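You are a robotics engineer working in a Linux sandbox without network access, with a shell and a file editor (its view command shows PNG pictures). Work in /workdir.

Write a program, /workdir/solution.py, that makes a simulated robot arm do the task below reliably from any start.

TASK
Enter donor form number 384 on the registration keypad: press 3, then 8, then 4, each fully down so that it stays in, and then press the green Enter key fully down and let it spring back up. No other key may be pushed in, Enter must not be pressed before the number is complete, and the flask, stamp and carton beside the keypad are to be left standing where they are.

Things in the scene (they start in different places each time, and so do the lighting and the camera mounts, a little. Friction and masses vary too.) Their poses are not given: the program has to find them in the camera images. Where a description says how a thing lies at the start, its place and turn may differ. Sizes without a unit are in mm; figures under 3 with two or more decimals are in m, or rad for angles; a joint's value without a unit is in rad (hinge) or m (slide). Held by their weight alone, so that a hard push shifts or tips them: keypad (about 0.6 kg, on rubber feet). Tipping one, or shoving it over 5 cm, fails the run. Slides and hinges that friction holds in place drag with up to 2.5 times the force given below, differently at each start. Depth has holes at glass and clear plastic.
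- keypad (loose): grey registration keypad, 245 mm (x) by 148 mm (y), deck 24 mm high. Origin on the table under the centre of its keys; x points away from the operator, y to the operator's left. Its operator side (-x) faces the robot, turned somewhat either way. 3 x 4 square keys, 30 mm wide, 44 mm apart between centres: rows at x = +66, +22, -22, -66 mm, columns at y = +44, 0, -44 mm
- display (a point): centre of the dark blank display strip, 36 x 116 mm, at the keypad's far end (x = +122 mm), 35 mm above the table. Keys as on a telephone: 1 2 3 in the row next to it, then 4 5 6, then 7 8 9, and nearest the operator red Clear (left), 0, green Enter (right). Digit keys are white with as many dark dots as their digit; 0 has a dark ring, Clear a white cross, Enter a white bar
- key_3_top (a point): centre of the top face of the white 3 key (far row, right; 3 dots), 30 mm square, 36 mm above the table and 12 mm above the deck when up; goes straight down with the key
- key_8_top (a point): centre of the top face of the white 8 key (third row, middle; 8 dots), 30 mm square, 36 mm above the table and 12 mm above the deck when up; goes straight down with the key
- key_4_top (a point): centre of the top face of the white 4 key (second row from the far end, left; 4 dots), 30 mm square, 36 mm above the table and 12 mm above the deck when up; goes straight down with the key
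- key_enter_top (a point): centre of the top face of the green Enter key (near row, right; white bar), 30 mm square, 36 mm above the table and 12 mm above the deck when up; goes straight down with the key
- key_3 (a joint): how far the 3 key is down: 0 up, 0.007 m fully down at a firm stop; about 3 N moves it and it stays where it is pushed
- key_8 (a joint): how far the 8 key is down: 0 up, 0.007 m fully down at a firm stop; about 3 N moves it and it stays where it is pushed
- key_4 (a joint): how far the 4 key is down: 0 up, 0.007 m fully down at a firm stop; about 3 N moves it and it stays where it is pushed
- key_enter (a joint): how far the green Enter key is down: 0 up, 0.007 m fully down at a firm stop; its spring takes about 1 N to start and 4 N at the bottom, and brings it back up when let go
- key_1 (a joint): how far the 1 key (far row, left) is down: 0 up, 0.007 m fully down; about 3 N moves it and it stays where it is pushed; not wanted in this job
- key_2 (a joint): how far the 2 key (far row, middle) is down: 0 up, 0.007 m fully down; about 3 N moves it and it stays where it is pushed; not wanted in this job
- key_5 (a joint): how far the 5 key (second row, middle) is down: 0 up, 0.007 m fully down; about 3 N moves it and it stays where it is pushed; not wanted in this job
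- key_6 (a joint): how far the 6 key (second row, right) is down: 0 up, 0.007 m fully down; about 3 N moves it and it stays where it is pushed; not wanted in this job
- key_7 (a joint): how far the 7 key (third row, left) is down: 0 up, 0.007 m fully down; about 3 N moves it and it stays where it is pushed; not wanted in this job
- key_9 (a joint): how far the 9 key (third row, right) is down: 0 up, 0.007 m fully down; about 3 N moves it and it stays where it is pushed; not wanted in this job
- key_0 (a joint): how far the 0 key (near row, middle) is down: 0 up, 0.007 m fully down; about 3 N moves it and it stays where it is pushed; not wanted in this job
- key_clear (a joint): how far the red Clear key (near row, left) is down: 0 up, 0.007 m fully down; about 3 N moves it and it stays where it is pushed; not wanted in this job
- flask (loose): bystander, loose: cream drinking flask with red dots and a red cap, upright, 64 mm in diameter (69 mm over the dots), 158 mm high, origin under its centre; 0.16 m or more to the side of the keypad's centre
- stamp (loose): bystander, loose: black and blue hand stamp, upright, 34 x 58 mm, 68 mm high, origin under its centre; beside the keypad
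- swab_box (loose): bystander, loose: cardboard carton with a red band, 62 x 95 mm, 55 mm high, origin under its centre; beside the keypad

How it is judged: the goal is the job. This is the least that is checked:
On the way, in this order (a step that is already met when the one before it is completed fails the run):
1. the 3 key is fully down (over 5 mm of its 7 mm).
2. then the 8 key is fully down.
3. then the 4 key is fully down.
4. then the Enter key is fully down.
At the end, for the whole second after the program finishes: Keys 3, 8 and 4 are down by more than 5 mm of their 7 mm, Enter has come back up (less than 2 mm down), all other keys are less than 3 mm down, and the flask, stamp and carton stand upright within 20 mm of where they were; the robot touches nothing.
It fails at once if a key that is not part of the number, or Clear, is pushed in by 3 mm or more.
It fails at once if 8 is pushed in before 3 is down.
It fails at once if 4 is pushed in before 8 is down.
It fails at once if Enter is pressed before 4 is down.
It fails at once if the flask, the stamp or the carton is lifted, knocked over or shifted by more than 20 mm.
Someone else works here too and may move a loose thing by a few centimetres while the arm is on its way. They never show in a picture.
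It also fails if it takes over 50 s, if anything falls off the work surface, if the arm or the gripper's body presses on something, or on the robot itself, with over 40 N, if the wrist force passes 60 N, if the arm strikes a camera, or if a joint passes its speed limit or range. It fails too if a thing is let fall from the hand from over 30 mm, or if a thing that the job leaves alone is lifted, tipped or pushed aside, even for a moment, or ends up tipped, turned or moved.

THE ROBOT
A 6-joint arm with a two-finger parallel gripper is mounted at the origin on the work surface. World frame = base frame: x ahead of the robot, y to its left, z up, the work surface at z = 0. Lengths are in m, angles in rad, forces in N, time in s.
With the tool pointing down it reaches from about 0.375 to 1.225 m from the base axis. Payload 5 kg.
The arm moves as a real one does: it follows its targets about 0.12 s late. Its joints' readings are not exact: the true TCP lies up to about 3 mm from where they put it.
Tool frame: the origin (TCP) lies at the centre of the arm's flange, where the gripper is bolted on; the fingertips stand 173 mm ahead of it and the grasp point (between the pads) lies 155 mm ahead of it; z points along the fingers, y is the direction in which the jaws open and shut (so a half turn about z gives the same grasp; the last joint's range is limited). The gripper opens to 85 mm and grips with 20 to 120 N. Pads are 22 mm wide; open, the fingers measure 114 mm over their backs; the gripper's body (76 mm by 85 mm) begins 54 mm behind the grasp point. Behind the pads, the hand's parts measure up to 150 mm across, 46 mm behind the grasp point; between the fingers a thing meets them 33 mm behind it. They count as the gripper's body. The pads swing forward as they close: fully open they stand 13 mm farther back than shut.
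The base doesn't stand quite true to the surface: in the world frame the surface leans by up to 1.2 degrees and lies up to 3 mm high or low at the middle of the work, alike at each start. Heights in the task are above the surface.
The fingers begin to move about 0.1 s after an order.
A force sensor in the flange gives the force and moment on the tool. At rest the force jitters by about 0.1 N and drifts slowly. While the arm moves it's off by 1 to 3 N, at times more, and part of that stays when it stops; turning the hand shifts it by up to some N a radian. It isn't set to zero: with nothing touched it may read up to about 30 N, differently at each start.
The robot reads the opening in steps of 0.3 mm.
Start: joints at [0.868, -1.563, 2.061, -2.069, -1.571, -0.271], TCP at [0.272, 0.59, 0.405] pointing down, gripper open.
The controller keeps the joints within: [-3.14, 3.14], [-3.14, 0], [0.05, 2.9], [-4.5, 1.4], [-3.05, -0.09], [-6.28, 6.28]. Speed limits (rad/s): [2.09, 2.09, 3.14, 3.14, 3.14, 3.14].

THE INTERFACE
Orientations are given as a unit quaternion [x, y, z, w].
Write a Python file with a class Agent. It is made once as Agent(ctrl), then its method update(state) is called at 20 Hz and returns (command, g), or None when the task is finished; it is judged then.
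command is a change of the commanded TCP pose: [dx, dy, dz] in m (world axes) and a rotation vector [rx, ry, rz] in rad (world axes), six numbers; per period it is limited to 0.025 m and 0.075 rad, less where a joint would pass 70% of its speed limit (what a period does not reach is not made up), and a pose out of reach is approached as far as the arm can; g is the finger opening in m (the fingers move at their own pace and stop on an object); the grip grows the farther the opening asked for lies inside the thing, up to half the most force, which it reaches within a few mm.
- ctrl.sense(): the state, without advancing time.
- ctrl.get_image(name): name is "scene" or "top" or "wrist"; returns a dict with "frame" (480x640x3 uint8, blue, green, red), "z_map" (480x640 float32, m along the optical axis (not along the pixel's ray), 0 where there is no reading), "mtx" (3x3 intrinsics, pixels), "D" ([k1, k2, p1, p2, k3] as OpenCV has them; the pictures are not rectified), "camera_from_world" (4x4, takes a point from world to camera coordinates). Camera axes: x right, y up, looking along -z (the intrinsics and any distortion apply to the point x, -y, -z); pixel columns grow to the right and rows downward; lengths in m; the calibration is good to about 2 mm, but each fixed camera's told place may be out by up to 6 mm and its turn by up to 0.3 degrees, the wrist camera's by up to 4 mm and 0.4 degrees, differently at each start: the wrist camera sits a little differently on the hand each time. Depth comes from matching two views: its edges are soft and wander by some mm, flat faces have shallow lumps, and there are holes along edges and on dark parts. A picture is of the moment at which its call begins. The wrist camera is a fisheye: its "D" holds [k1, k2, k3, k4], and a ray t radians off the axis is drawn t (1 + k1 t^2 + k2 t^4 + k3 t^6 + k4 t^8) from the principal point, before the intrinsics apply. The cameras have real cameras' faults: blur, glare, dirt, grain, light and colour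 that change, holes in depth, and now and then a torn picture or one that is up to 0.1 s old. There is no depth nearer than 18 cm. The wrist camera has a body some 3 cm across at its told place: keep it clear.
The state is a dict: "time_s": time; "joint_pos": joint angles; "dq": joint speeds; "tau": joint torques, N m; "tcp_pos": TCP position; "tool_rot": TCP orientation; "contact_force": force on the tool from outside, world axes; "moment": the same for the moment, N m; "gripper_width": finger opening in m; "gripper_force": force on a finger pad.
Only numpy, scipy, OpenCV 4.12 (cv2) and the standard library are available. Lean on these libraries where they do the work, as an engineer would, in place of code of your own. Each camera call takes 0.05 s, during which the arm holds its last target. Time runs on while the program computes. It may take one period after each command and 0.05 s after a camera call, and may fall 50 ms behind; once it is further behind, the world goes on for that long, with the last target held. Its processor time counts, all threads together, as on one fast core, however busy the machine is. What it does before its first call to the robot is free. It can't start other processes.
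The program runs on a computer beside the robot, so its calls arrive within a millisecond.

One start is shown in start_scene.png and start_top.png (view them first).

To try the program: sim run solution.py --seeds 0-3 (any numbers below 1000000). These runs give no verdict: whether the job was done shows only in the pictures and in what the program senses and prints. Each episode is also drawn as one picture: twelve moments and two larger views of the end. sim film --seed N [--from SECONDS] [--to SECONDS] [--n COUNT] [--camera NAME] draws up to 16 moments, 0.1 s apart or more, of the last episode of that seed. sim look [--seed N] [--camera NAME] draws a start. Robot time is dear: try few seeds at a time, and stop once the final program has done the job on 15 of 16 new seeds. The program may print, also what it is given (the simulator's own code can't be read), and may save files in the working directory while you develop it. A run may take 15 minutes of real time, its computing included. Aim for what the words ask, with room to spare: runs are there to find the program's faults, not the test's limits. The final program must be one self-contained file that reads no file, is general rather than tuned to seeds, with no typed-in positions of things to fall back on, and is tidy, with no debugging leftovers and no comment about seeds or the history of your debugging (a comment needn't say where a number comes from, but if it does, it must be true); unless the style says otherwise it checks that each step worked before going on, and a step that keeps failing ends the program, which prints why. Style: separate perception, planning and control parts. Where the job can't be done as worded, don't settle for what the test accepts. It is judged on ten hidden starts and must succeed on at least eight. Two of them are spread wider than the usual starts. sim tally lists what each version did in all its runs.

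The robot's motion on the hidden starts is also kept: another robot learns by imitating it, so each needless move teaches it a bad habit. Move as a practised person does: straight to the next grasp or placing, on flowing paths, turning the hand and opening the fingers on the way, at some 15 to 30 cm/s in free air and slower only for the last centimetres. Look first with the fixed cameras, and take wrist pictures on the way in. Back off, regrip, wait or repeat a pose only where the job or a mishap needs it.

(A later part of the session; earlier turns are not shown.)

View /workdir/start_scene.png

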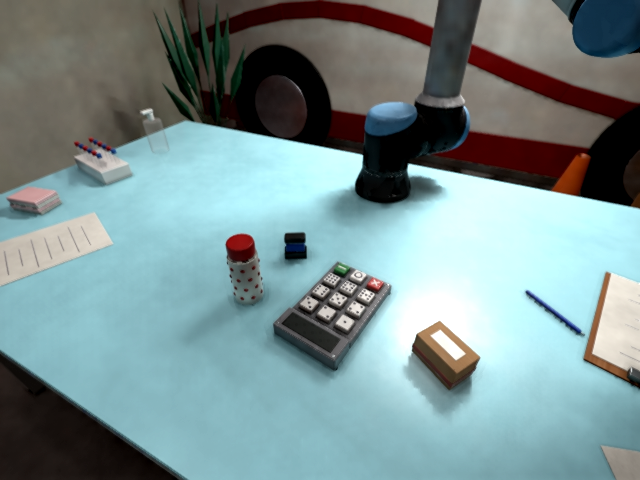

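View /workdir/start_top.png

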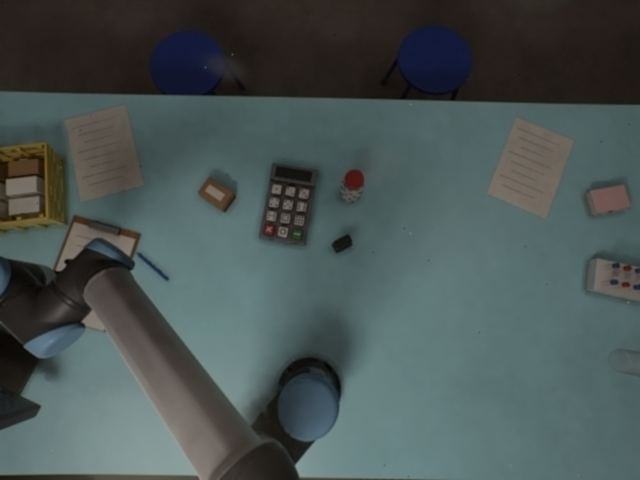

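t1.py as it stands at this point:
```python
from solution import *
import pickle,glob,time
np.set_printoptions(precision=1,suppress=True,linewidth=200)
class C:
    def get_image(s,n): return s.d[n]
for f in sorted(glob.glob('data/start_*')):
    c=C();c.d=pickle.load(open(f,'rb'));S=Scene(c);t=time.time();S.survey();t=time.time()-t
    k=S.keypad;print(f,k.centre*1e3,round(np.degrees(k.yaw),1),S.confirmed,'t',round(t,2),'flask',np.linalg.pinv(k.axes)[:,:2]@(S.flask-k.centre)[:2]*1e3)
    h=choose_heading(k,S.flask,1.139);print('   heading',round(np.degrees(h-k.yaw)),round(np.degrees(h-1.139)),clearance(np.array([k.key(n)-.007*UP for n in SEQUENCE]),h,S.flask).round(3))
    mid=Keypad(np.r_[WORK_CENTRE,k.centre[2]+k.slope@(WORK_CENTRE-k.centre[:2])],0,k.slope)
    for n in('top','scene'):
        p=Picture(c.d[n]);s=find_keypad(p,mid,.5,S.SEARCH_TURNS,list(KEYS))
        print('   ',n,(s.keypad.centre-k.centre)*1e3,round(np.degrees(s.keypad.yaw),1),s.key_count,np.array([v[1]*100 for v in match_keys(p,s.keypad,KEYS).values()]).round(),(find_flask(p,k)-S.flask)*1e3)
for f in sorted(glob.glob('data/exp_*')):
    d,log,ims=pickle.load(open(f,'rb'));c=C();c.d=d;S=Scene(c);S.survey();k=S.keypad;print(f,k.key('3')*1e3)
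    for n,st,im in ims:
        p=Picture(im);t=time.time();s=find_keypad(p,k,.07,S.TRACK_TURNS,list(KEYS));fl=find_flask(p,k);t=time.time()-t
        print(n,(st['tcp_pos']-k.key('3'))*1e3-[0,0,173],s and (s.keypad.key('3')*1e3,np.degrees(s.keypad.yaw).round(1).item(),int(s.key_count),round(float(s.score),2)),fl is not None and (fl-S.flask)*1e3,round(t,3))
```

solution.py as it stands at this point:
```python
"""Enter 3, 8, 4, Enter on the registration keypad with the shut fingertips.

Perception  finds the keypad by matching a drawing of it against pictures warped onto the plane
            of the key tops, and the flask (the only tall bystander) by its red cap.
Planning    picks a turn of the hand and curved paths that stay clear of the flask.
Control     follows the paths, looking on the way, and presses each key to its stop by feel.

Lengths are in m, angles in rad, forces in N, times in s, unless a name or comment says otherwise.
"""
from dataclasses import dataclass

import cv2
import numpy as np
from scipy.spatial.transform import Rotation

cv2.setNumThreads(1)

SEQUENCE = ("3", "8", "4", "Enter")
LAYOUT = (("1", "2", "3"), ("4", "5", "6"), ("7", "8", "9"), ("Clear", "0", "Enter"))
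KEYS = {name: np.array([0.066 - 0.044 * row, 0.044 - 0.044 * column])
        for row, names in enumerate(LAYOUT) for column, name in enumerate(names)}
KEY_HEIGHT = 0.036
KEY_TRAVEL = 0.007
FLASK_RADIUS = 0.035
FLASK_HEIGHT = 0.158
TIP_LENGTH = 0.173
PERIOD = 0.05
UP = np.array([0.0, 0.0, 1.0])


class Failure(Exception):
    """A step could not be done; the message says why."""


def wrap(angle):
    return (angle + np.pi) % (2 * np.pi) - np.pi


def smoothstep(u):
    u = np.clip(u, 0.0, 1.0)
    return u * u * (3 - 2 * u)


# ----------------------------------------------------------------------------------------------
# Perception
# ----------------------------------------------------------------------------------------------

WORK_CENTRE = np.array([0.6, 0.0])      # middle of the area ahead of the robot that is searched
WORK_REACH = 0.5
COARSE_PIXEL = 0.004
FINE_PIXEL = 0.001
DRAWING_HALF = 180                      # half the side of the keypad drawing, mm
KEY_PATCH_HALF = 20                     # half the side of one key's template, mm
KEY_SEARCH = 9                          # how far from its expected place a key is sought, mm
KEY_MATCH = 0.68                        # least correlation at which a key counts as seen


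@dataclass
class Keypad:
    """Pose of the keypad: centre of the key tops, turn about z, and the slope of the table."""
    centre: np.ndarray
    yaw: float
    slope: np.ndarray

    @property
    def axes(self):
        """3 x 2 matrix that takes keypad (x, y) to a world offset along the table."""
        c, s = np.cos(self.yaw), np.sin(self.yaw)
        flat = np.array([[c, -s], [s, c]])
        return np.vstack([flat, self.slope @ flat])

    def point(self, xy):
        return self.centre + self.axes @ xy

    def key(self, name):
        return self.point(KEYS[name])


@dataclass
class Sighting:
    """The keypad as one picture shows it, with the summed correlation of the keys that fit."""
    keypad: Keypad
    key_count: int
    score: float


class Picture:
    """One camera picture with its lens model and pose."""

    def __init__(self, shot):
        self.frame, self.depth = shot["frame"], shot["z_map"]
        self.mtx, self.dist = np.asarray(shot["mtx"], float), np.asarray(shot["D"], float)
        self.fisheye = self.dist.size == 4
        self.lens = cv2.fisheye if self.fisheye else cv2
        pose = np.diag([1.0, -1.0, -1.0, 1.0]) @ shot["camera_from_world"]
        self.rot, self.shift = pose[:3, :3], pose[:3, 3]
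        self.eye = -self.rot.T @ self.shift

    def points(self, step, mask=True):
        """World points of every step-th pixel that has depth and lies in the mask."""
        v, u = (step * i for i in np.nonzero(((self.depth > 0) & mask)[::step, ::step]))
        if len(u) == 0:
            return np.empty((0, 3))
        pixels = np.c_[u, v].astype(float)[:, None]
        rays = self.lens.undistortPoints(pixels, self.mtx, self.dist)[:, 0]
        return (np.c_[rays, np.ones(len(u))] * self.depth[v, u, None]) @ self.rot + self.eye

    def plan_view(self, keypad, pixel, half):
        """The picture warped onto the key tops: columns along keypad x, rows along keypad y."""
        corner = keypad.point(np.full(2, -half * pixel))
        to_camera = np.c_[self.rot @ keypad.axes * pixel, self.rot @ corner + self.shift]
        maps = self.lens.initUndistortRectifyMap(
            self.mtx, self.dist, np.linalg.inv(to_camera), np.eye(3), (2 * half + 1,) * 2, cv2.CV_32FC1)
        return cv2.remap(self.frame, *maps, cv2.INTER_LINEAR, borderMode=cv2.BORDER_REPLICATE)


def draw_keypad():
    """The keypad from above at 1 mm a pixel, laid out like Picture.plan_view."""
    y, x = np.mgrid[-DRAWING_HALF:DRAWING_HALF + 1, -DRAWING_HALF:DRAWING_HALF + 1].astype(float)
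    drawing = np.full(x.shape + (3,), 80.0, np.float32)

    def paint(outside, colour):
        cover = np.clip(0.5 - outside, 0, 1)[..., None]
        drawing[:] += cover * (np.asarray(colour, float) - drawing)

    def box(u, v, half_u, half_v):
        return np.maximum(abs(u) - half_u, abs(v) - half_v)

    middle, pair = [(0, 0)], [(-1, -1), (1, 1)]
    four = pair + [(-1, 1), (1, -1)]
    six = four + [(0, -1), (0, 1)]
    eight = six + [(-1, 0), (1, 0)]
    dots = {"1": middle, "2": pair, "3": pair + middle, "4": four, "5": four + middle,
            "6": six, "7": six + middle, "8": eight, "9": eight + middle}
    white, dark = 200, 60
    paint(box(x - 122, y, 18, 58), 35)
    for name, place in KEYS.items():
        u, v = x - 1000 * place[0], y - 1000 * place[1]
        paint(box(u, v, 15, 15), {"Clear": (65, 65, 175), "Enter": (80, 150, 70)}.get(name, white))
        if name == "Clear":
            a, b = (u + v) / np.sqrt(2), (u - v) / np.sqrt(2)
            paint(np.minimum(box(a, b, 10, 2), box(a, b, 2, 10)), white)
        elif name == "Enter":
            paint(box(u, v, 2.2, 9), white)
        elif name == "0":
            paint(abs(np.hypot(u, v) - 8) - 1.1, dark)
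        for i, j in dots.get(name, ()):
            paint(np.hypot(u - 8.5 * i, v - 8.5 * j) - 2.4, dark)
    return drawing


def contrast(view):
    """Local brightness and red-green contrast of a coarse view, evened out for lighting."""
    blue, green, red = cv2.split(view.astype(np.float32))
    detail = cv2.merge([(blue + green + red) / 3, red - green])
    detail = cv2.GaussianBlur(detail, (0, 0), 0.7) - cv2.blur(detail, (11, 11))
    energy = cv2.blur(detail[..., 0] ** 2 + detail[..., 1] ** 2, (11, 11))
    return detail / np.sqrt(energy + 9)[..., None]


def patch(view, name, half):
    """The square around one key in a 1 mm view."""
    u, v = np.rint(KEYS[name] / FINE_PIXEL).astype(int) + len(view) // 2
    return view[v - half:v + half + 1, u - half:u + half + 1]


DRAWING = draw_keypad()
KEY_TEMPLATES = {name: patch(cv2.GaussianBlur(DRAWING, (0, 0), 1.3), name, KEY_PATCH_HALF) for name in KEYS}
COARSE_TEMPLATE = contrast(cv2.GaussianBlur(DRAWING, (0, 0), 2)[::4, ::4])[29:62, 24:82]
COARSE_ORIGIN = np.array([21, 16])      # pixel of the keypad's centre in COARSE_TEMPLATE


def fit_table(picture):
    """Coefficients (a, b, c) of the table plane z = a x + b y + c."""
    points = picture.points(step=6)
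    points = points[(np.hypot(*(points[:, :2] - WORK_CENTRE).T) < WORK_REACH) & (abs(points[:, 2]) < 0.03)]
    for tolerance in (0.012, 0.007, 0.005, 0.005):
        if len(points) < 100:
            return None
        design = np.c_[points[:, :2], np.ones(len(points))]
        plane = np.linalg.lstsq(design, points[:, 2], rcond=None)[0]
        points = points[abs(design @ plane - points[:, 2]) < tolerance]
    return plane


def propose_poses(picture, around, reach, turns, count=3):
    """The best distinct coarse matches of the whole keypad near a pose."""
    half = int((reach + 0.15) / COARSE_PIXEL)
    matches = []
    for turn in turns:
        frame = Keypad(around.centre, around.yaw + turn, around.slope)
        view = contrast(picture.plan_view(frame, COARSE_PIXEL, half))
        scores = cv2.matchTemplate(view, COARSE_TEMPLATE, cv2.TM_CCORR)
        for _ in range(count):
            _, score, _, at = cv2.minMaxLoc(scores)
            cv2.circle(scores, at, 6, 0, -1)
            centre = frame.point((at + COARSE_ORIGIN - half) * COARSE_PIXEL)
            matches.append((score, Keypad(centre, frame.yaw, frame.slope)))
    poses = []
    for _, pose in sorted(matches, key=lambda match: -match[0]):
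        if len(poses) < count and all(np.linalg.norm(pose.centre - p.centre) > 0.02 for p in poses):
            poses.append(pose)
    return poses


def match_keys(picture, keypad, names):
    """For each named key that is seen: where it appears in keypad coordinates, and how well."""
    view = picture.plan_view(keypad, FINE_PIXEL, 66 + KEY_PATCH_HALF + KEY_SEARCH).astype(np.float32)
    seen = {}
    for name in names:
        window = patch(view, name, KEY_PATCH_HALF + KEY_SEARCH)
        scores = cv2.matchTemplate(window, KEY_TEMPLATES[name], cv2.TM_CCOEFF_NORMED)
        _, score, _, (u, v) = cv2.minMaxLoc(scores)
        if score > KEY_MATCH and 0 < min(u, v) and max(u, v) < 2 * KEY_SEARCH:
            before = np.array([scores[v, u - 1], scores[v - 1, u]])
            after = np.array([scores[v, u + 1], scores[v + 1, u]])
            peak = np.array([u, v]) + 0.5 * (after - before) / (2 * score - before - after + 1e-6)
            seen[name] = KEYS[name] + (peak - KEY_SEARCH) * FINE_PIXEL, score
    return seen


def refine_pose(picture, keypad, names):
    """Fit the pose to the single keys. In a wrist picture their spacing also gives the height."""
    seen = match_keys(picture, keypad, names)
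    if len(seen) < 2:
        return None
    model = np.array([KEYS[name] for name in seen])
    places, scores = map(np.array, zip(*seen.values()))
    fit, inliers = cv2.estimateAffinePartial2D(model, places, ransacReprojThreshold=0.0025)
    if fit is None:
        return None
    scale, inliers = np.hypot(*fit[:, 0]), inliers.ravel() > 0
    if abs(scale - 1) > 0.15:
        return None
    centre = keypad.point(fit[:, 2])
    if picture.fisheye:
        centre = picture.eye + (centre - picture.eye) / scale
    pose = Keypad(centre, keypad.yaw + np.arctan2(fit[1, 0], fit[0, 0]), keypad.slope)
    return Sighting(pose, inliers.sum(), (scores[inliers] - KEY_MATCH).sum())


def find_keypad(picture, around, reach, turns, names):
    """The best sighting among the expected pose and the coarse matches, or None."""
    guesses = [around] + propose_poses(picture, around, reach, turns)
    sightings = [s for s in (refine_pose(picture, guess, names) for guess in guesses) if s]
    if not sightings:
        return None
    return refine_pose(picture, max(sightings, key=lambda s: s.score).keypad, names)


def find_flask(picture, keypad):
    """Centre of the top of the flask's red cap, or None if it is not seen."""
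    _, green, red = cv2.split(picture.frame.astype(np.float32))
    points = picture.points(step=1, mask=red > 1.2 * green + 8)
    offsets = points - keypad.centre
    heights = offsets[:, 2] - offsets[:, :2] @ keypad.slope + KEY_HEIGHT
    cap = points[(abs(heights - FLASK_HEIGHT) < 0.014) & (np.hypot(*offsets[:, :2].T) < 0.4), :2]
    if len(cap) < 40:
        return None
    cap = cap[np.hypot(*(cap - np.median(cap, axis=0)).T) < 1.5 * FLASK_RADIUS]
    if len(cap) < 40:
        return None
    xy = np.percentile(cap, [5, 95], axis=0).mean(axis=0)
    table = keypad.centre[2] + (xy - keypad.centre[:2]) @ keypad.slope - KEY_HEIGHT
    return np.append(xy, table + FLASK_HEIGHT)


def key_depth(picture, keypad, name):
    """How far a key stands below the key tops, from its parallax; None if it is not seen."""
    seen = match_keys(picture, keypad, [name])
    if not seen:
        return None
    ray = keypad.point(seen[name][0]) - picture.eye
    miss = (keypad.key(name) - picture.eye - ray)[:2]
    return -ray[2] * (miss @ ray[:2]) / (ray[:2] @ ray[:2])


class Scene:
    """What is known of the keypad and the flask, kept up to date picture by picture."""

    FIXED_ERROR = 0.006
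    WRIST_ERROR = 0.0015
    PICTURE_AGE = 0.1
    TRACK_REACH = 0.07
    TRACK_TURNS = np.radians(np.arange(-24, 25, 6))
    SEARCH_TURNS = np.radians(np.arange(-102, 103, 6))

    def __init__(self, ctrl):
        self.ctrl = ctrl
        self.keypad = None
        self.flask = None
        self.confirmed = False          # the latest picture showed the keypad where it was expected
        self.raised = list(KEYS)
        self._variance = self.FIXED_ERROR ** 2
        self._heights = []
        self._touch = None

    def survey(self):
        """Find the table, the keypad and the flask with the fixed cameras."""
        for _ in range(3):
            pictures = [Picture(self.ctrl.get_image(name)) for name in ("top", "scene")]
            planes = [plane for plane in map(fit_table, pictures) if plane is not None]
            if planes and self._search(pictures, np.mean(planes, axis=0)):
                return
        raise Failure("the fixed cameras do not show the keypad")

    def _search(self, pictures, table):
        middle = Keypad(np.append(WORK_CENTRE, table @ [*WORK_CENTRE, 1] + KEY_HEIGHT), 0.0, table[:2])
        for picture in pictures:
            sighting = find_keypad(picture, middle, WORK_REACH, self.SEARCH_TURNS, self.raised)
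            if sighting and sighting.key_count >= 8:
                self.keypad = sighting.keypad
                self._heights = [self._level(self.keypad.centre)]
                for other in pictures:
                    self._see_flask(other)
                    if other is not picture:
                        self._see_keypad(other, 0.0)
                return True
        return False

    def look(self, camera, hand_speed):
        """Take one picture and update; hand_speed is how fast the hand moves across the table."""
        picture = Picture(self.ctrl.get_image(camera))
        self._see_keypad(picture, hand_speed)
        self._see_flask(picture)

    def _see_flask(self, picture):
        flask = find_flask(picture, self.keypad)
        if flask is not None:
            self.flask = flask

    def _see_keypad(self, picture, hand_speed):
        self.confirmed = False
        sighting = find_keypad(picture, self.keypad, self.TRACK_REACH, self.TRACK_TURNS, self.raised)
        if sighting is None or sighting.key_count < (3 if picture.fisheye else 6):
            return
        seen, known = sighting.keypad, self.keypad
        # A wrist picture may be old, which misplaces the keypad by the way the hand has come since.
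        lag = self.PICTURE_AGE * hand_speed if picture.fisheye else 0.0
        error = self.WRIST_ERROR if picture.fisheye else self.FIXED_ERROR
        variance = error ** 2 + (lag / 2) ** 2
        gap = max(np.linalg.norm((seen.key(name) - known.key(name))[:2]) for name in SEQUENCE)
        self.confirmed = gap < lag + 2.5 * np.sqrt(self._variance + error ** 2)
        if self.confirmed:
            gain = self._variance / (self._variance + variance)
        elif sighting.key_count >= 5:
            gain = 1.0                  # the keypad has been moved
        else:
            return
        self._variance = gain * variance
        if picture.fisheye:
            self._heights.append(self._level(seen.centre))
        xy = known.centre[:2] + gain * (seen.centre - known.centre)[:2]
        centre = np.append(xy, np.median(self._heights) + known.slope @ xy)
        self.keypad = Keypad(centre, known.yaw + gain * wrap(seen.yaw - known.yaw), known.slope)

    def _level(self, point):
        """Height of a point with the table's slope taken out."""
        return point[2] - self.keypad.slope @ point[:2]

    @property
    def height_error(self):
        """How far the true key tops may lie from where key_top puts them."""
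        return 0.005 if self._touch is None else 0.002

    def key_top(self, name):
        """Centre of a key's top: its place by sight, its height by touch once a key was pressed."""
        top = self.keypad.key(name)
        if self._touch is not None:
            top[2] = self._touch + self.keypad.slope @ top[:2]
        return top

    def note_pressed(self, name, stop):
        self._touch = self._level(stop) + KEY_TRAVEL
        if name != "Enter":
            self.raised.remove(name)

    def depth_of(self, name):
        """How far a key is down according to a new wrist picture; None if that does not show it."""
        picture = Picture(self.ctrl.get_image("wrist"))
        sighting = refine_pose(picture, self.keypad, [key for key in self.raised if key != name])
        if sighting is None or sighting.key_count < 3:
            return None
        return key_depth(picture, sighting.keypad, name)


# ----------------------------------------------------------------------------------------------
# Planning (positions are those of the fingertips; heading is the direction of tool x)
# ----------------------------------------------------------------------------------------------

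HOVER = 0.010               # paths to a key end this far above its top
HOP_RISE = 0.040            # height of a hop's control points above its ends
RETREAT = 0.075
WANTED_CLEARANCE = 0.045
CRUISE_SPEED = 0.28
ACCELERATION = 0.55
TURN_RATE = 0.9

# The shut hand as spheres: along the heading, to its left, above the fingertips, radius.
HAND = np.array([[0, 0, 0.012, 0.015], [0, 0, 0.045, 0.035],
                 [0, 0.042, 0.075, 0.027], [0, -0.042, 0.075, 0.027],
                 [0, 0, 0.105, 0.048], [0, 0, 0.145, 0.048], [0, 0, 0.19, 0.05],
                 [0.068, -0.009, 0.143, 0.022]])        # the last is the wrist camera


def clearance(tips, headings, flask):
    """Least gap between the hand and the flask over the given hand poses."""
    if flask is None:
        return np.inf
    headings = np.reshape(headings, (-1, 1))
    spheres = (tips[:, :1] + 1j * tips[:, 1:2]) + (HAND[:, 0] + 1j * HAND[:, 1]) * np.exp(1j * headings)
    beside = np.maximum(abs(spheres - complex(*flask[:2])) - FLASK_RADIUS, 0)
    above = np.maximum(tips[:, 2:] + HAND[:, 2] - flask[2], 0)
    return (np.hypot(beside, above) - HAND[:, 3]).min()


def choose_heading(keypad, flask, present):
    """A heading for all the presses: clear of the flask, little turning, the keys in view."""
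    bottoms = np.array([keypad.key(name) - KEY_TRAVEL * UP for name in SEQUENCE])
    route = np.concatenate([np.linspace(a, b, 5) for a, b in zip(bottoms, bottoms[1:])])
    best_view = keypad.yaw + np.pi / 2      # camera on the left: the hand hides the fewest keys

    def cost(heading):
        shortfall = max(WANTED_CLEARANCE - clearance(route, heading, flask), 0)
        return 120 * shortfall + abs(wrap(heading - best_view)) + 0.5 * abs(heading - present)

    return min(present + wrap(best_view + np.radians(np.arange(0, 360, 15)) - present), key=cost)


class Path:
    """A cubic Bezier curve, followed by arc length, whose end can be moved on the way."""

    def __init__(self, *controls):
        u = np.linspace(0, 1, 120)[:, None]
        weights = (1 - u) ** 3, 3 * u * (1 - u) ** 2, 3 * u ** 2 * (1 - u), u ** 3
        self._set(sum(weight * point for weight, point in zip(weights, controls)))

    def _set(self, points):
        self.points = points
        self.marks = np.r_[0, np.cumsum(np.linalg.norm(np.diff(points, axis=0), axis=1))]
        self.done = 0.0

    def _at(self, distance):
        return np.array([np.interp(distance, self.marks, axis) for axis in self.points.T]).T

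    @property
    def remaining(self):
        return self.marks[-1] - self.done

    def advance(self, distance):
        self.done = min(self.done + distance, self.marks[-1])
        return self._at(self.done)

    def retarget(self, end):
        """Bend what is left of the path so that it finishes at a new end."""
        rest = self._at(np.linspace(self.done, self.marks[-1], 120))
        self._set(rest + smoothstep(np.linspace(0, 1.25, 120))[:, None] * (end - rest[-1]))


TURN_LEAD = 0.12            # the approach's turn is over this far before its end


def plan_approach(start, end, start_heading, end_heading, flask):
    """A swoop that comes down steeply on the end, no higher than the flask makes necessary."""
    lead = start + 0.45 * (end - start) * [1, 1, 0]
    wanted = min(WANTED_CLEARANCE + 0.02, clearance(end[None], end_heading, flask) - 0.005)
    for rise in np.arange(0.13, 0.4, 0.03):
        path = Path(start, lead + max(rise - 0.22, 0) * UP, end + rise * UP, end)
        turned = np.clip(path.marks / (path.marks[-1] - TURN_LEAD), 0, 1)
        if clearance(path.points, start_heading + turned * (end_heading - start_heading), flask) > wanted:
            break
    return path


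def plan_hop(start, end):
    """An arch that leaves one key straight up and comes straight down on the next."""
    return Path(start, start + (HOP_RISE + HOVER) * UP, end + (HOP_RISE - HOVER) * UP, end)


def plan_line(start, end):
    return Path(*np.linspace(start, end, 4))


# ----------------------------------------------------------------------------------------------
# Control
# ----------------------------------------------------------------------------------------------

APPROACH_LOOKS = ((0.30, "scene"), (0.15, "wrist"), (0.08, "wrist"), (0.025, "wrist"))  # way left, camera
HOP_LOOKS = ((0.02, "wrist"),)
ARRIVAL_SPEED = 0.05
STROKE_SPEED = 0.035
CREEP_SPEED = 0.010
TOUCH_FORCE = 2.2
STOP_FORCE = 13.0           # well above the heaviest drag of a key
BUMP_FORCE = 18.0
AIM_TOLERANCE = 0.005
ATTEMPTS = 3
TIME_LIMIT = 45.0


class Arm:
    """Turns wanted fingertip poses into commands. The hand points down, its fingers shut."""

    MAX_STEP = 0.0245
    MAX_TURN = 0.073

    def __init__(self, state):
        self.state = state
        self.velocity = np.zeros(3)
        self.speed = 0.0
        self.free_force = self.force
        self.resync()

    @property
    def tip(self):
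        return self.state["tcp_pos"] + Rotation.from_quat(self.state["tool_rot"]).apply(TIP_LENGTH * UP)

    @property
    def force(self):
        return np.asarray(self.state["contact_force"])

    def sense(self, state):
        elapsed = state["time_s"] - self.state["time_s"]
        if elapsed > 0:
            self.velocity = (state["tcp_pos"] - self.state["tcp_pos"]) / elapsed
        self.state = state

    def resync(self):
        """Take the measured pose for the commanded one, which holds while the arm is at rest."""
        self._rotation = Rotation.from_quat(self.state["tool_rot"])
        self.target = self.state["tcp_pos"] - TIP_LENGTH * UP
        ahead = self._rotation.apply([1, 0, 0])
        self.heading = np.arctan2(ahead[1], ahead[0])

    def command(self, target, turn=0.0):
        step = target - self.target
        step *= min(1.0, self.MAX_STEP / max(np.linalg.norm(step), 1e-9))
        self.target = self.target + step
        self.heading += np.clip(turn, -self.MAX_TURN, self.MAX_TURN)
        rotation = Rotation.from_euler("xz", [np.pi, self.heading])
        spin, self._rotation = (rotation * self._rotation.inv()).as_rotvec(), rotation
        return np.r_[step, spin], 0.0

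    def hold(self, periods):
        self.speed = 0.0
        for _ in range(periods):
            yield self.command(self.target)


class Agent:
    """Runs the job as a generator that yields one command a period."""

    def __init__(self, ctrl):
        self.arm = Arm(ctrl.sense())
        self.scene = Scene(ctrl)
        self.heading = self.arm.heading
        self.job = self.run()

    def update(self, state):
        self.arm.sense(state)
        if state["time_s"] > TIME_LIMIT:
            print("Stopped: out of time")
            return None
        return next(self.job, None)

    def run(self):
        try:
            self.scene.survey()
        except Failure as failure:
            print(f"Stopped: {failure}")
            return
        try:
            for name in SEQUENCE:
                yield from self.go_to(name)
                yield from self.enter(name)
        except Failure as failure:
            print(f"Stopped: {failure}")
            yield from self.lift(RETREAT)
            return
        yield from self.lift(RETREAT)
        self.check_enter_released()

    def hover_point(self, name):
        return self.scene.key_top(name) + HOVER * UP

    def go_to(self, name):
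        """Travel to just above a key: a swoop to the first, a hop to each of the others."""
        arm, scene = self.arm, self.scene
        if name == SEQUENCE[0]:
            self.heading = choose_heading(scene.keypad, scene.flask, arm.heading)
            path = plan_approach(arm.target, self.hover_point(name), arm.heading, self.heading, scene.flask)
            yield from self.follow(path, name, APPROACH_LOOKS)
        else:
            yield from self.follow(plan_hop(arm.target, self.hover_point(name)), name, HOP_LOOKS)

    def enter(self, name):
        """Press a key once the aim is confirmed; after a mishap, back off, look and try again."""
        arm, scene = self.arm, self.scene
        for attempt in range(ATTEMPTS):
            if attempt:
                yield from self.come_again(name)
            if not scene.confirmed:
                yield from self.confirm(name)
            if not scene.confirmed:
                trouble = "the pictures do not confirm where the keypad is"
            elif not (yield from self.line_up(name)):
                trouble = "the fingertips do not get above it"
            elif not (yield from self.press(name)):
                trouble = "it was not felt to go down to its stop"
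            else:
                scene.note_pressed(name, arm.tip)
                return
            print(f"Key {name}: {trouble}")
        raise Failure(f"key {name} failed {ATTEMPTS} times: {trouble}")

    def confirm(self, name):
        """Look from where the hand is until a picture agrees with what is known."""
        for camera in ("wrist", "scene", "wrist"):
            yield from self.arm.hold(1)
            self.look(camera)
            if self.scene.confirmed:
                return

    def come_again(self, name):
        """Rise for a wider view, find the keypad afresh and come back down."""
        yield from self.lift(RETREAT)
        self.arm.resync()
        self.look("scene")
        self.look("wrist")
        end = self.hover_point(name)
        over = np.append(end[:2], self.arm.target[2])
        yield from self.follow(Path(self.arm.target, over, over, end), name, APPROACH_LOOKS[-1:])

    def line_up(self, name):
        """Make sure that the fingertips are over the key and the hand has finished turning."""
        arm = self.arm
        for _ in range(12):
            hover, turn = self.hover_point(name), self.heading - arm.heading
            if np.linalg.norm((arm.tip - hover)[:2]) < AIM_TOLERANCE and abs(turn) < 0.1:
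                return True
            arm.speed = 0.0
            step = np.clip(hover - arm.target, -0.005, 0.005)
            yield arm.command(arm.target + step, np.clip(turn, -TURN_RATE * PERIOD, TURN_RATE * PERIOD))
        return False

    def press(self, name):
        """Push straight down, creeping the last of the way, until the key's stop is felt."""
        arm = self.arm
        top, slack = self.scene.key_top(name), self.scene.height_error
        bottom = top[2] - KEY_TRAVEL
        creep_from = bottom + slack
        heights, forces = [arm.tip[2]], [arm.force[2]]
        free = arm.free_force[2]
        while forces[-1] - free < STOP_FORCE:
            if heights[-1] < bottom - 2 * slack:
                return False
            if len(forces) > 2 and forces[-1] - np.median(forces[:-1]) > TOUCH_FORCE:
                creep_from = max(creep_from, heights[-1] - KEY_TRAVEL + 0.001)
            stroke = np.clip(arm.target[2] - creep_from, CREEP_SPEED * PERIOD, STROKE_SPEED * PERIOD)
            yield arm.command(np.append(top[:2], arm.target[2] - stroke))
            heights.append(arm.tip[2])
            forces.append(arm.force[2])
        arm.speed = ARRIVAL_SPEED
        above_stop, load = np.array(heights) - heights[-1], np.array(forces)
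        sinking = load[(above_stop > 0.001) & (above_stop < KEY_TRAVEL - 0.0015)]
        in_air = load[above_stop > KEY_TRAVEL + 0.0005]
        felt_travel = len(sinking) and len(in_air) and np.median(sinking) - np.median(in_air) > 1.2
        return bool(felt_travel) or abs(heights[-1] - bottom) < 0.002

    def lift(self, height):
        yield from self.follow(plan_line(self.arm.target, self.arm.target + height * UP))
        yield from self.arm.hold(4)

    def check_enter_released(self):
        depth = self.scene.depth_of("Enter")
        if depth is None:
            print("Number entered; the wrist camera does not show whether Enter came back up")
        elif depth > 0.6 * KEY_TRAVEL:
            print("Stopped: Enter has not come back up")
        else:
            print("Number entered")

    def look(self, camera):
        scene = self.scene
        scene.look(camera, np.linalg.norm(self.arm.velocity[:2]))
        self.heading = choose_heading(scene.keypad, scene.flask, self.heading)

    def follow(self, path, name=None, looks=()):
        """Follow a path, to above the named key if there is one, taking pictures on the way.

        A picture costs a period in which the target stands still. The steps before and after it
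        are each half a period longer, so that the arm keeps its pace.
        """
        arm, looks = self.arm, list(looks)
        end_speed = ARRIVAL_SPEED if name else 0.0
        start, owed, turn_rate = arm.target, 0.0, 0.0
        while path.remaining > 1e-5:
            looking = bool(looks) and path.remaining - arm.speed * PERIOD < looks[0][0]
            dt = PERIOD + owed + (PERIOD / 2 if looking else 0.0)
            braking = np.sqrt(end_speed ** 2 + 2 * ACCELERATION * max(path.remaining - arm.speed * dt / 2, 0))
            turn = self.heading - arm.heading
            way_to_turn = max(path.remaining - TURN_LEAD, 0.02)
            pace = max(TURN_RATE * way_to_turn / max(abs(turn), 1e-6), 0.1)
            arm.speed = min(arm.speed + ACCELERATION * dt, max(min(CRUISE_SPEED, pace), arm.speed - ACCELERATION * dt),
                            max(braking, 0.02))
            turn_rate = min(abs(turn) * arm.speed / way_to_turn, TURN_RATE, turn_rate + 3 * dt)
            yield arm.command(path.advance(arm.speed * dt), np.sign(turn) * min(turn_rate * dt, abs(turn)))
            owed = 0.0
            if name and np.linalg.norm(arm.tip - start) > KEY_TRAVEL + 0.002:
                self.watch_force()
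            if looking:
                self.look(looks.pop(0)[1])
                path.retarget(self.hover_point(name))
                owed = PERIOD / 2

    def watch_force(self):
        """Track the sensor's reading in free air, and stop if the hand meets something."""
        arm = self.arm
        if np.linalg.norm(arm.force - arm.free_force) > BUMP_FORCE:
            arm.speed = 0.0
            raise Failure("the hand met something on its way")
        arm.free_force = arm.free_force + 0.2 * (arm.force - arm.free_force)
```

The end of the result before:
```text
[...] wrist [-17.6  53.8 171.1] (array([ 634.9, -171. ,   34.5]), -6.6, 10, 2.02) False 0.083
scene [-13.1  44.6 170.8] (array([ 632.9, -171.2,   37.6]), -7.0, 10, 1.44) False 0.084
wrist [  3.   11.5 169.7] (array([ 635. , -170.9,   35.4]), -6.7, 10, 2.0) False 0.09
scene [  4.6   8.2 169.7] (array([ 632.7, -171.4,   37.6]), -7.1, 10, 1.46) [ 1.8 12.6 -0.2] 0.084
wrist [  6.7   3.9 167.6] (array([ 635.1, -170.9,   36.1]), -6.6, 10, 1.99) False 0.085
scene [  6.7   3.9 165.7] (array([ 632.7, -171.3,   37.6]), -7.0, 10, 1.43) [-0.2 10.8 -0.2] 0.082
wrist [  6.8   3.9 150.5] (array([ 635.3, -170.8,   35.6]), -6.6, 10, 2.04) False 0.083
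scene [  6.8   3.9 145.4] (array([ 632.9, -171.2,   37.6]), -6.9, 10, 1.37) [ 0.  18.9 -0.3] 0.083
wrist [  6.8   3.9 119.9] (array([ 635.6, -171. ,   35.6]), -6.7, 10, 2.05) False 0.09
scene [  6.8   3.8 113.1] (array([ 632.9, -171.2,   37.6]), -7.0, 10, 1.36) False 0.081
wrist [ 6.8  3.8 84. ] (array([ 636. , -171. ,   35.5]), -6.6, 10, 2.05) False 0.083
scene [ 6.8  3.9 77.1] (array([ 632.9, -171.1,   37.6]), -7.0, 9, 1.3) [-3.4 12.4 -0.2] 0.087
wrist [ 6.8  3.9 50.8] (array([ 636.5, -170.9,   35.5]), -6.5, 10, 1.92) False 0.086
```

```bash
cd /workdir; cat > t2.py <<'E'
from solution import *
import pickle,glob,time,cProfile,pstats
class C:
    def get_image(s,n): return s.d[n]
f=sorted(glob.glob('data/exp_*'))[0]
d,log,ims=pickle.load(open(f,'rb'));c=C();c.d=d;S=Scene(c)
pr=cProfile.Profile();pr.runcall(S.survey);pstats.Stats(pr).sort_stats('tottime').print_stats(7)
c.d={'wrist':ims[-3][2]}
pr=cProfile.Profile()
for i in range(10):pr.runcall(S.look,'wrist',0.);pr.runcall(choose_heading,S.keypad,S.flask,1.)
pstats.Stats(pr).sort_stats('tottime').print_stats(10)
E
python3 t2.py | grep -v '^$'
```

```text
         10736 function calls in 0.692 seconds
   Ordered by: internal time
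   List reduced from 161 to 7 due to restriction <7>
   ncalls  tottime  percall  cumtime  percall filename:lineno(function)
      164    0.526    0.003    0.526    0.003 {matchTemplate}
       54    0.036    0.001    0.036    0.001 {remap}
       44    0.021    0.000    0.065    0.001 /workdir/solution.py:152(contrast)
       46    0.018    0.000    0.018    0.000 {split}
       88    0.018    0.000    0.018    0.000 {blur}
       54    0.015    0.000    0.015    0.000 {initUndistortRectifyMap}
       44    0.012    0.000    0.012    0.000 {GaussianBlur}
         34380 function calls (34372 primitive calls) in 0.920 seconds
   Ordered by: internal time
   List reduced from 145 to 10 due to restriction <10>
   ncalls  tottime  percall  cumtime  percall filename:lineno(function)
      690    0.705    0.001    0.705    0.001 {matchTemplate}
      140    0.054    0.000    0.054    0.000 {initUndistortRectifyMap}
      140    0.024    0.000    0.024    0.000 {remap}
      100    0.022    0.000    0.022    0.000 {split}
      930    0.011    0.000    0.011    0.000 {method 'astype' of 'numpy.ndarray' objects}
       90    0.007    0.000    0.021    0.000 /workdir/solution.py:152(contrast)
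       50    0.006    0.000    0.650    0.013 /workdir/solution.py:206(match_keys)
      240    0.006    0.000    0.007    0.000 /workdir/solution.py:406(clearance)
       10    0.006    0.001    0.006    0.001 {method 'nonzero' of 'numpy.ndarray' objects}
      180    0.005    0.000    0.005    0.000 {blur}
```

```bash
cd /workdir; python3 - <<'E'
s=open('solution.py').read()
def rep(a,b):
    global s
    assert s.count(a)==1,a
    s=s.replace(a,b)
rep('''    """The square around one key in a 1 mm view."""
    u, v = np.rint(KEYS[name] / FINE_PIXEL).astype(int) + len(view) // 2
    return view[v - half:v + half + 1, u - half:u + half + 1]
''','''    """The square around one key in a 1 mm view, in the colour channel that shows it best."""
    u, v = np.rint(KEYS[name] / FINE_PIXEL).astype(int) + len(view) // 2
    return view[v - half:v + half + 1, u - half:u + half + 1, 2 if name == "Clear" else 1].astype(np.float32)
''')
rep("KEY_PATCH_HALF + KEY_SEARCH).astype(np.float32)","KEY_PATCH_HALF + KEY_SEARCH)")
rep('''def fit_table(picture):
    """Coefficients (a, b, c) of the table plane z = a x + b y + c."""
    points = picture.points(step=6)
    points = points[(np.hypot(*(points[:, :2] - WORK_CENTRE).T) < WORK_REACH) & (abs(points[:, 2]) < 0.03)]
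''','''def work_points(picture):
    """The depth points over the work area."""
    points = picture.points(step=3)
    return points[np.hypot(*(points[:, :2] - WORK_CENTRE).T) < WORK_REACH]


def fit_table(points):
    """Coefficients (a, b, c) of the table plane z = a x + b y + c."""
    points = points[abs(points[:, 2]) < 0.03]
''')
rep('''def propose_poses(''','''def widest_slab(points, table):
    """Rough (x, y) of the largest area that stands as high as the keypad."""
    heights = points[:, 2] - points[:, :2] @ table[:2] - table[2]
    slab = points[(heights > 0.016) & (heights < KEY_HEIGHT + 0.008), :2] - WORK_CENTRE
    edges = np.linspace(-WORK_REACH, WORK_REACH, 51)
    covered = (np.histogram2d(*slab.T, bins=[edges, edges])[0] > 0).astype(np.float32)
    _, _, _, (j, i) = cv2.minMaxLoc(cv2.GaussianBlur(covered, (0, 0), 3.5))
    return WORK_CENTRE + (edges[[i, j]] + edges[[i + 1, j + 1]]) / 2


def propose_poses(''')
rep('''            planes = [plane for plane in map(fit_table, pictures) if plane is not None]
            if planes and self._search(pictures, np.mean(planes, axis=0)):''','''            clouds = [work_points(picture) for picture in pictures]
            planes = [plane for plane in map(fit_table, clouds) if plane is not None]
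            if planes and self._search(pictures, clouds, np.mean(planes, axis=0)):''')
rep('''    def _search(self, pictures, table):
        middle = Keypad(np.append(WORK_CENTRE, table @ [*WORK_CENTRE, 1] + KEY_HEIGHT), 0.0, table[:2])
        for picture in pictures:
            sighting = find_keypad(picture, middle, WORK_REACH, self.SEARCH_TURNS, self.raised)
            if sighting and sighting.key_count >= 8:''','''    def _search(self, pictures, clouds, table):
        for picture, cloud in zip(pictures, clouds):
            xy = widest_slab(cloud, table)
            rough = Keypad(np.append(xy, table @ [*xy, 1] + KEY_HEIGHT), 0.0, table[:2])
            sighting = find_keypad(picture, rough, self.SEARCH_REACH, self.SEARCH_TURNS, self.raised)
            if sighting and sighting.key_count >= 8:''')
rep('''    TRACK_TURNS = np.radians(np.arange(-24, 25, 6))
    SEARCH_TURNS = np.radians(np.arange(-102, 103, 6))''','''    TRACK_TURNS = np.radians(np.arange(-21, 22, 7))
    SEARCH_REACH = 0.10
    SEARCH_TURNS = np.radians(np.arange(-105, 106, 7))''')
rep('''    _, green, red = cv2.split(picture.frame.astype(np.float32))
    points = picture.points(step=1, mask=red > 1.2 * green + 8)''','''    _, green, red = cv2.split(picture.frame)
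    points = picture.points(step=1, mask=red > cv2.convertScaleAbs(green, alpha=1.2, beta=8))''')
rep('''    xy = np.percentile(cap, [5, 95], axis=0).mean(axis=0)
''','''    low, high = np.percentile(cap, [3, 97], axis=0)
    if (high - low).min() < FLASK_RADIUS:       # partly hidden
        return None
    xy = (low + high) / 2
''')
rep('''        v, u = (step * i for i in np.nonzero(((self.depth > 0) & mask)[::step, ::step]))
        if len(u) == 0:
            return np.empty((0, 3))
        pixels = np.c_[u, v].astype(float)[:, None]
        rays = self.lens.undistortPoints(pixels, self.mtx, self.dist)[:, 0]
''','''        pixels = cv2.findNonZero(((self.depth > 0) & mask)[::step, ::step].astype(np.uint8))
        if pixels is None:
            return np.empty((0, 3))
        u, v = step * pixels[:, 0].T
        rays = self.lens.undistortPoints(float(step) * pixels, self.mtx, self.dist)[:, 0]
''')
open('solution.py','w').write(s)
E
python3 t2.py | grep -v '^$'; sed -i 's/find_flask(p,k)-S.flask)\*1e3)/find_flask(p,k)-S.flask)*1e3 if find_flask(p,k) is not None else None)/' t1.py; python3 t1.py | grep -v ^scene
```

```text
         9855 function calls in 0.165 seconds
   Ordered by: internal time
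   List reduced from 186 to 7 due to restriction <7>
   ncalls  tottime  percall  cumtime  percall filename:lineno(function)
      158    0.099    0.001    0.099    0.001 {matchTemplate}
       48    0.009    0.000    0.009    0.000 {remap}
        4    0.006    0.002    0.006    0.002 {undistortPoints}
       48    0.004    0.000    0.004    0.000 {initUndistortRectifyMap}
       38    0.004    0.000    0.012    0.000 /workdir/solution.py:152(contrast)
        4    0.004    0.001    0.012    0.003 /workdir/solution.py:99(points)
       40    0.003    0.000    0.003    0.000 {split}
         31660 function calls (31652 primitive calls) in 0.469 seconds
   Ordered by: internal time
   List reduced from 143 to 10 due to restriction <10>
   ncalls  tottime  percall  cumtime  percall filename:lineno(function)
      670    0.294    0.000    0.294    0.000 {matchTemplate}
      120    0.048    0.000    0.048    0.000 {initUndistortRectifyMap}
      120    0.025    0.000    0.025    0.000 {remap}
       50    0.007    0.000    0.270    0.005 /workdir/solution.py:221(match_keys)
       70    0.006    0.000    0.019    0.000 /workdir/solution.py:152(contrast)
      240    0.006    0.000    0.007    0.000 /workdir/solution.py:427(clearance)
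      620    0.005    0.000    0.012    0.000 /workdir/solution.py:65(axes)
       70    0.005    0.000    0.005    0.000 {GaussianBlur}
       50    0.005    0.000    0.005    0.000 {estimateAffinePartial2D}
       80    0.005    0.000    0.005    0.000 {split}
data/start_0_860.pkl [ 577. -119.   37.] -7.0 True t 0.16 flask [ -77.6 -179.7]
   heading 90 18 0.053
    top [ 4.2  1.1 -0. ] -7.0 12 [96. 96. 95. 93. 92. 92. 89. 89. 86. 77. 94. 87.] [ 1.2  1.3 -0. ]
    scene [-4.2 -1.1  0. ] -7.0 11 [94. 93. 83. 89. 91. 77. 84. 83. 69. 82. 71.] [0. 0. 0.]
data/start_1_1102.pkl [ 491.9 -194.4   38.8] 1.6 True t 0.15 flask [  78.1 -197.5]
   heading 90 26 0.071
    top [-3.  -4.8  0.1] 1.4 12 [96. 96. 95. 93. 93. 91. 88. 87. 85. 78. 93. 91.] [-8.5 -7.9  0.2]
    scene [ 3.   4.8 -0.1] 1.8 9 [93. 92. 82. 88. 84. 75. 81. 76. 80.] [0. 0. 0.]
data/start_2_1101.pkl [540.7  25.7  31.8] -0.6 True t 0.16 flask [ -88.8 -195.5]
   heading 90 24 0.07
    top [ 2.9 -3.2  0.1] -0.9 12 [96. 96. 95. 93. 93. 91. 89. 88. 87. 80. 93. 88.] [-1.9 -5.7  0.1]
    scene [-2.9  3.2 -0.1] -0.4 10 [97. 95. 92. 93. 92. 88. 85. 85. 81. 79.] [0. 0. 0.]
data/start_3_1100.pkl [534.8 269.7  26.5] 57.2 True t 0.15 flask [  7.9 203.5]
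   heading 75 67 0.049
    top [-4.3  5.8 -0.1] 57.1 12 [96. 96. 95. 92. 92. 91. 88. 87. 86. 83. 93. 90.] [-16.4  12.   -0.2]
    scene [ 4.3 -5.8  0.1] 57.2 11 [83. 89. 93. 80. 93. 94. 92. 93. 79. 84. 79.] [0. 0. 0.]
data/start_4_1104.pkl [587.8   2.8  31.7] -24.2 True t 0.14 flask [ 48.4 219.5]
   heading 90 1 0.054
    top [ 2.4  2.8 -0.1] -24.4 12 [97. 95. 94. 93. 92. 90. 89. 87. 86. 81. 92. 86.] [-3.  -0.9  0. ]
    scene [-2.4 -2.8  0.1] -23.9 11 [97. 97. 81. 95. 95. 76. 93. 92. 69. 80. 78.] [ 0.  0. -0.]
data/start_5_1732.pkl [ 468.2 -133.1   35.5] -17.0 True t 0.15 flask [ -65.1 -221.7]
   heading 90 8 0.095
    top [-3.  -0.4  0. ] -17.0 12 [97. 96. 94. 93. 92. 90. 90. 87. 84. 76. 93. 80.] [-15.   -4.5   0.1]
    scene [ 3.   0.4 -0. ] -16.9 8 [97. 96. 71. 94. 92. 89. 88. 76.] [0. 0. 0.]
data/start_6_1729.pkl [527.9 206.4  33.1] -22.1 True t 0.14 flask [ -91.9 -174.7]
   heading 90 3 0.05
    top [-2.4  0.5 -0. ] -22.3 12 [96. 95. 95. 92. 93. 91. 87. 88. 87. 79. 93. 89.] [-9.2 -0.3  0. ]
    scene [ 2.4 -0.5  0. ] -21.9 12 [96. 96. 94. 94. 94. 91. 90. 90. 87. 92. 89. 78.] [0. 0. 0.]
data/start_7_1735.pkl [587.3  48.8  34.1] -48.0 True t 0.14 flask [  65.7 -204.9]
   heading 90 -23 0.078
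    top [ 2.2 -2.7  0. ] -47.9 12 [92. 95. 95. 89. 92. 91. 86. 87. 86. 81. 92. 92.] [-3.7 -8.7  0.2]
    scene [-2.2  2.7 -0. ] -48.1 10 [94. 94. 80. 90. 90. 73. 86. 83. 77. 96. 90. 80.] [0. 0. 0.]
data/exp_0.530_0.275.pkl [607.5 301.3  25.9]
wrist [-333.1  287.   205.7] (array([604.3, 297.8,  26.3]), 56.8, 6, 0.88) False 0.038
wrist [-316.3  272.5  204.4] (array([603.2, 299.4,  27.9]), 57.1, 7, 0.98) False 0.042
wrist [-285.3  245.8  202.1] (array([598.6, 307.4,  36.7]), 58.2, 5, 0.88) False 0.04
wrist [-244.   210.3  199. ] (array([607.1, 292.7,  20.3]), 57.4, 3, 0.58) False 0.041
wrist [-196.7  169.6  195.5] None False 0.034
wrist [-147.1  126.9  191.8] None [-7.3  5.1 -0.1] 0.035
wrist [-99.4  85.6 188.3] (array([605.4, 296.2,  27.1]), 57.6, 4, 0.83) [-5.9  1.6 -0. ] 0.043
wrist [-57.4  49.4 185.2] (array([606. , 295.3,  27.5]), 57.4, 9, 2.06) False 0.039
wrist [-25.2  21.5 182.8] (array([606.4, 295.1,  27.5]), 57.4, 12, 2.76) False 0.04
wrist [ -6.7   5.5 181.3] (array([606.7, 295.2,  28.1]), 57.4, 12, 2.89) False 0.04
wrist [ -3.3   2.7 179.1] (array([606.7, 295.2,  28. ]), 57.3, 12, 2.87) False 0.04
wrist [ -3.3   2.7 161. ] (array([606.8, 295.3,  28. ]), 57.4, 12, 2.87) False 0.042
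wrist [ -3.3   2.7 128.3] (array([606.8, 295.3,  27.2]), 57.3, 12, 2.82) False 0.04
wrist [-3.2  2.7 90.2] (array([607.1, 295.5,  26.9]), 57.4, 12, 2.7) False 0.039
wrist [-3.3  2.7 55. ] (array([607.2, 295.7,  27. ]), 57.4, 11, 2.41) False 0.044
data/exp_0.544_0.022.pkl [606.2 -19.   32.5]
wrist [-331.7  605.   199.1] (array([586.8,  -0.8,  47.7]), -1.8, 3, 0.21) False 0.045
wrist [-314.5  574.   197.8] (array([591.5, -11.8,  41.5]), -2.2, 5, 0.34) False 0.039
wrist [-282.8  516.8  195.6] (array([593.5, -12.5,  40.6]), -0.9, 4, 0.45) False 0.042
wrist [-240.8  441.   192.5] None False 0.036
wrist [-192.6  353.8  188.9] None False 0.036
wrist [-142.2  262.5  185.2] None False 0.035
wrist [-93.6 174.5 181.7] (array([601. , -23.8,  29.5]), -0.4, 3, 0.77) False 0.043
wrist [-51.   97.  178.6] (array([600.7, -23.3,  31.7]), -0.5, 10, 2.34) False 0.041
wrist [-18.3  37.4 176.2] (array([601. , -23.5,  31.8]), -0.6, 12, 2.9) False 0.042
wrist [  0.5   3.2 174.8] (array([601.3, -23.5,  32.1]), -0.6, 12, 2.96) False 0.042
wrist [  3.8  -2.9 172.6] (array([601.1, -23.4,  31.7]), -0.7, 12, 2.96) False 0.047
wrist [  3.9  -3.  155.4] (array([601.3, -23.5,  31.9]), -0.7, 12, 2.95) False 0.042
wrist [  3.9  -3.  124.5] (array([601.2, -23.5,  31.4]), -0.6, 12, 2.87) False 0.041
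wrist [ 3.9 -3.  88.3] (array([601.1, -23.6,  30.7]), -0.7, 12, 2.76) False 0.047
wrist [ 3.9 -3.  55. ] (array([601.3, -23.7,  31.1]), -0.8, 11, 2.61) False 0.044
data/exp_0.582_-0.117.pkl [ 637.2 -170.7   37.6]
wrist [-362.5  755.7  193.9] None False 0.041
wrist [-343.5  717.3  192.7] (array([ 637. , -106.9,   42.1]), -4.1, 3, 0.21) False 0.042
wrist [-308.5  646.6  190.5] (array([ 640.1, -117. ,   37.6]), -3.9, 4, 0.34) False 0.042
wrist [-262.3  552.8  187.4] (array([ 626.2, -148.8,   46.7]), -6.1, 2, 0.23) False 0.044
wrist [-209.2  445.   183.9] None False 0.035
wrist [-153.8  332.3  180.1] None False 0.034
wrist [-100.4  223.4  176.7] (array([ 634.4, -172.3,   28.1]), -7.8, 3, 0.41) False 0.038
wrist [-53.6 127.5 173.6] (array([ 635.3, -169.8,   36.2]), -6.3, 6, 1.21) False 0.04
wrist [-17.6  53.8 171.1] (array([ 634.9, -170.8,   35.5]), -6.7, 12, 2.14) False 0.04
wrist [  3.   11.5 169.6] (array([ 634.9, -170.8,   35.6]), -6.8, 12, 2.03) False 0.039
wrist [  6.7   3.9 167.5] (array([ 635. , -170.9,   35.9]), -6.7, 11, 2.02) False 0.04
wrist [  6.8   3.9 150.4] (array([ 635.2, -170.8,   35.7]), -6.7, 12, 2.07) False 0.042
wrist [  6.8   3.8 119.8] (array([ 635.6, -171. ,   35.6]), -6.8, 12, 2.03) False 0.042
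wrist [ 6.8  3.8 83.9] (array([ 636. , -171. ,   35.5]), -6.6, 10, 2.02) False 0.042
wrist [ 6.7  3.9 50.8] (array([ 636.5, -170.9,   35.4]), -6.5, 10, 1.89) False 0.044
```

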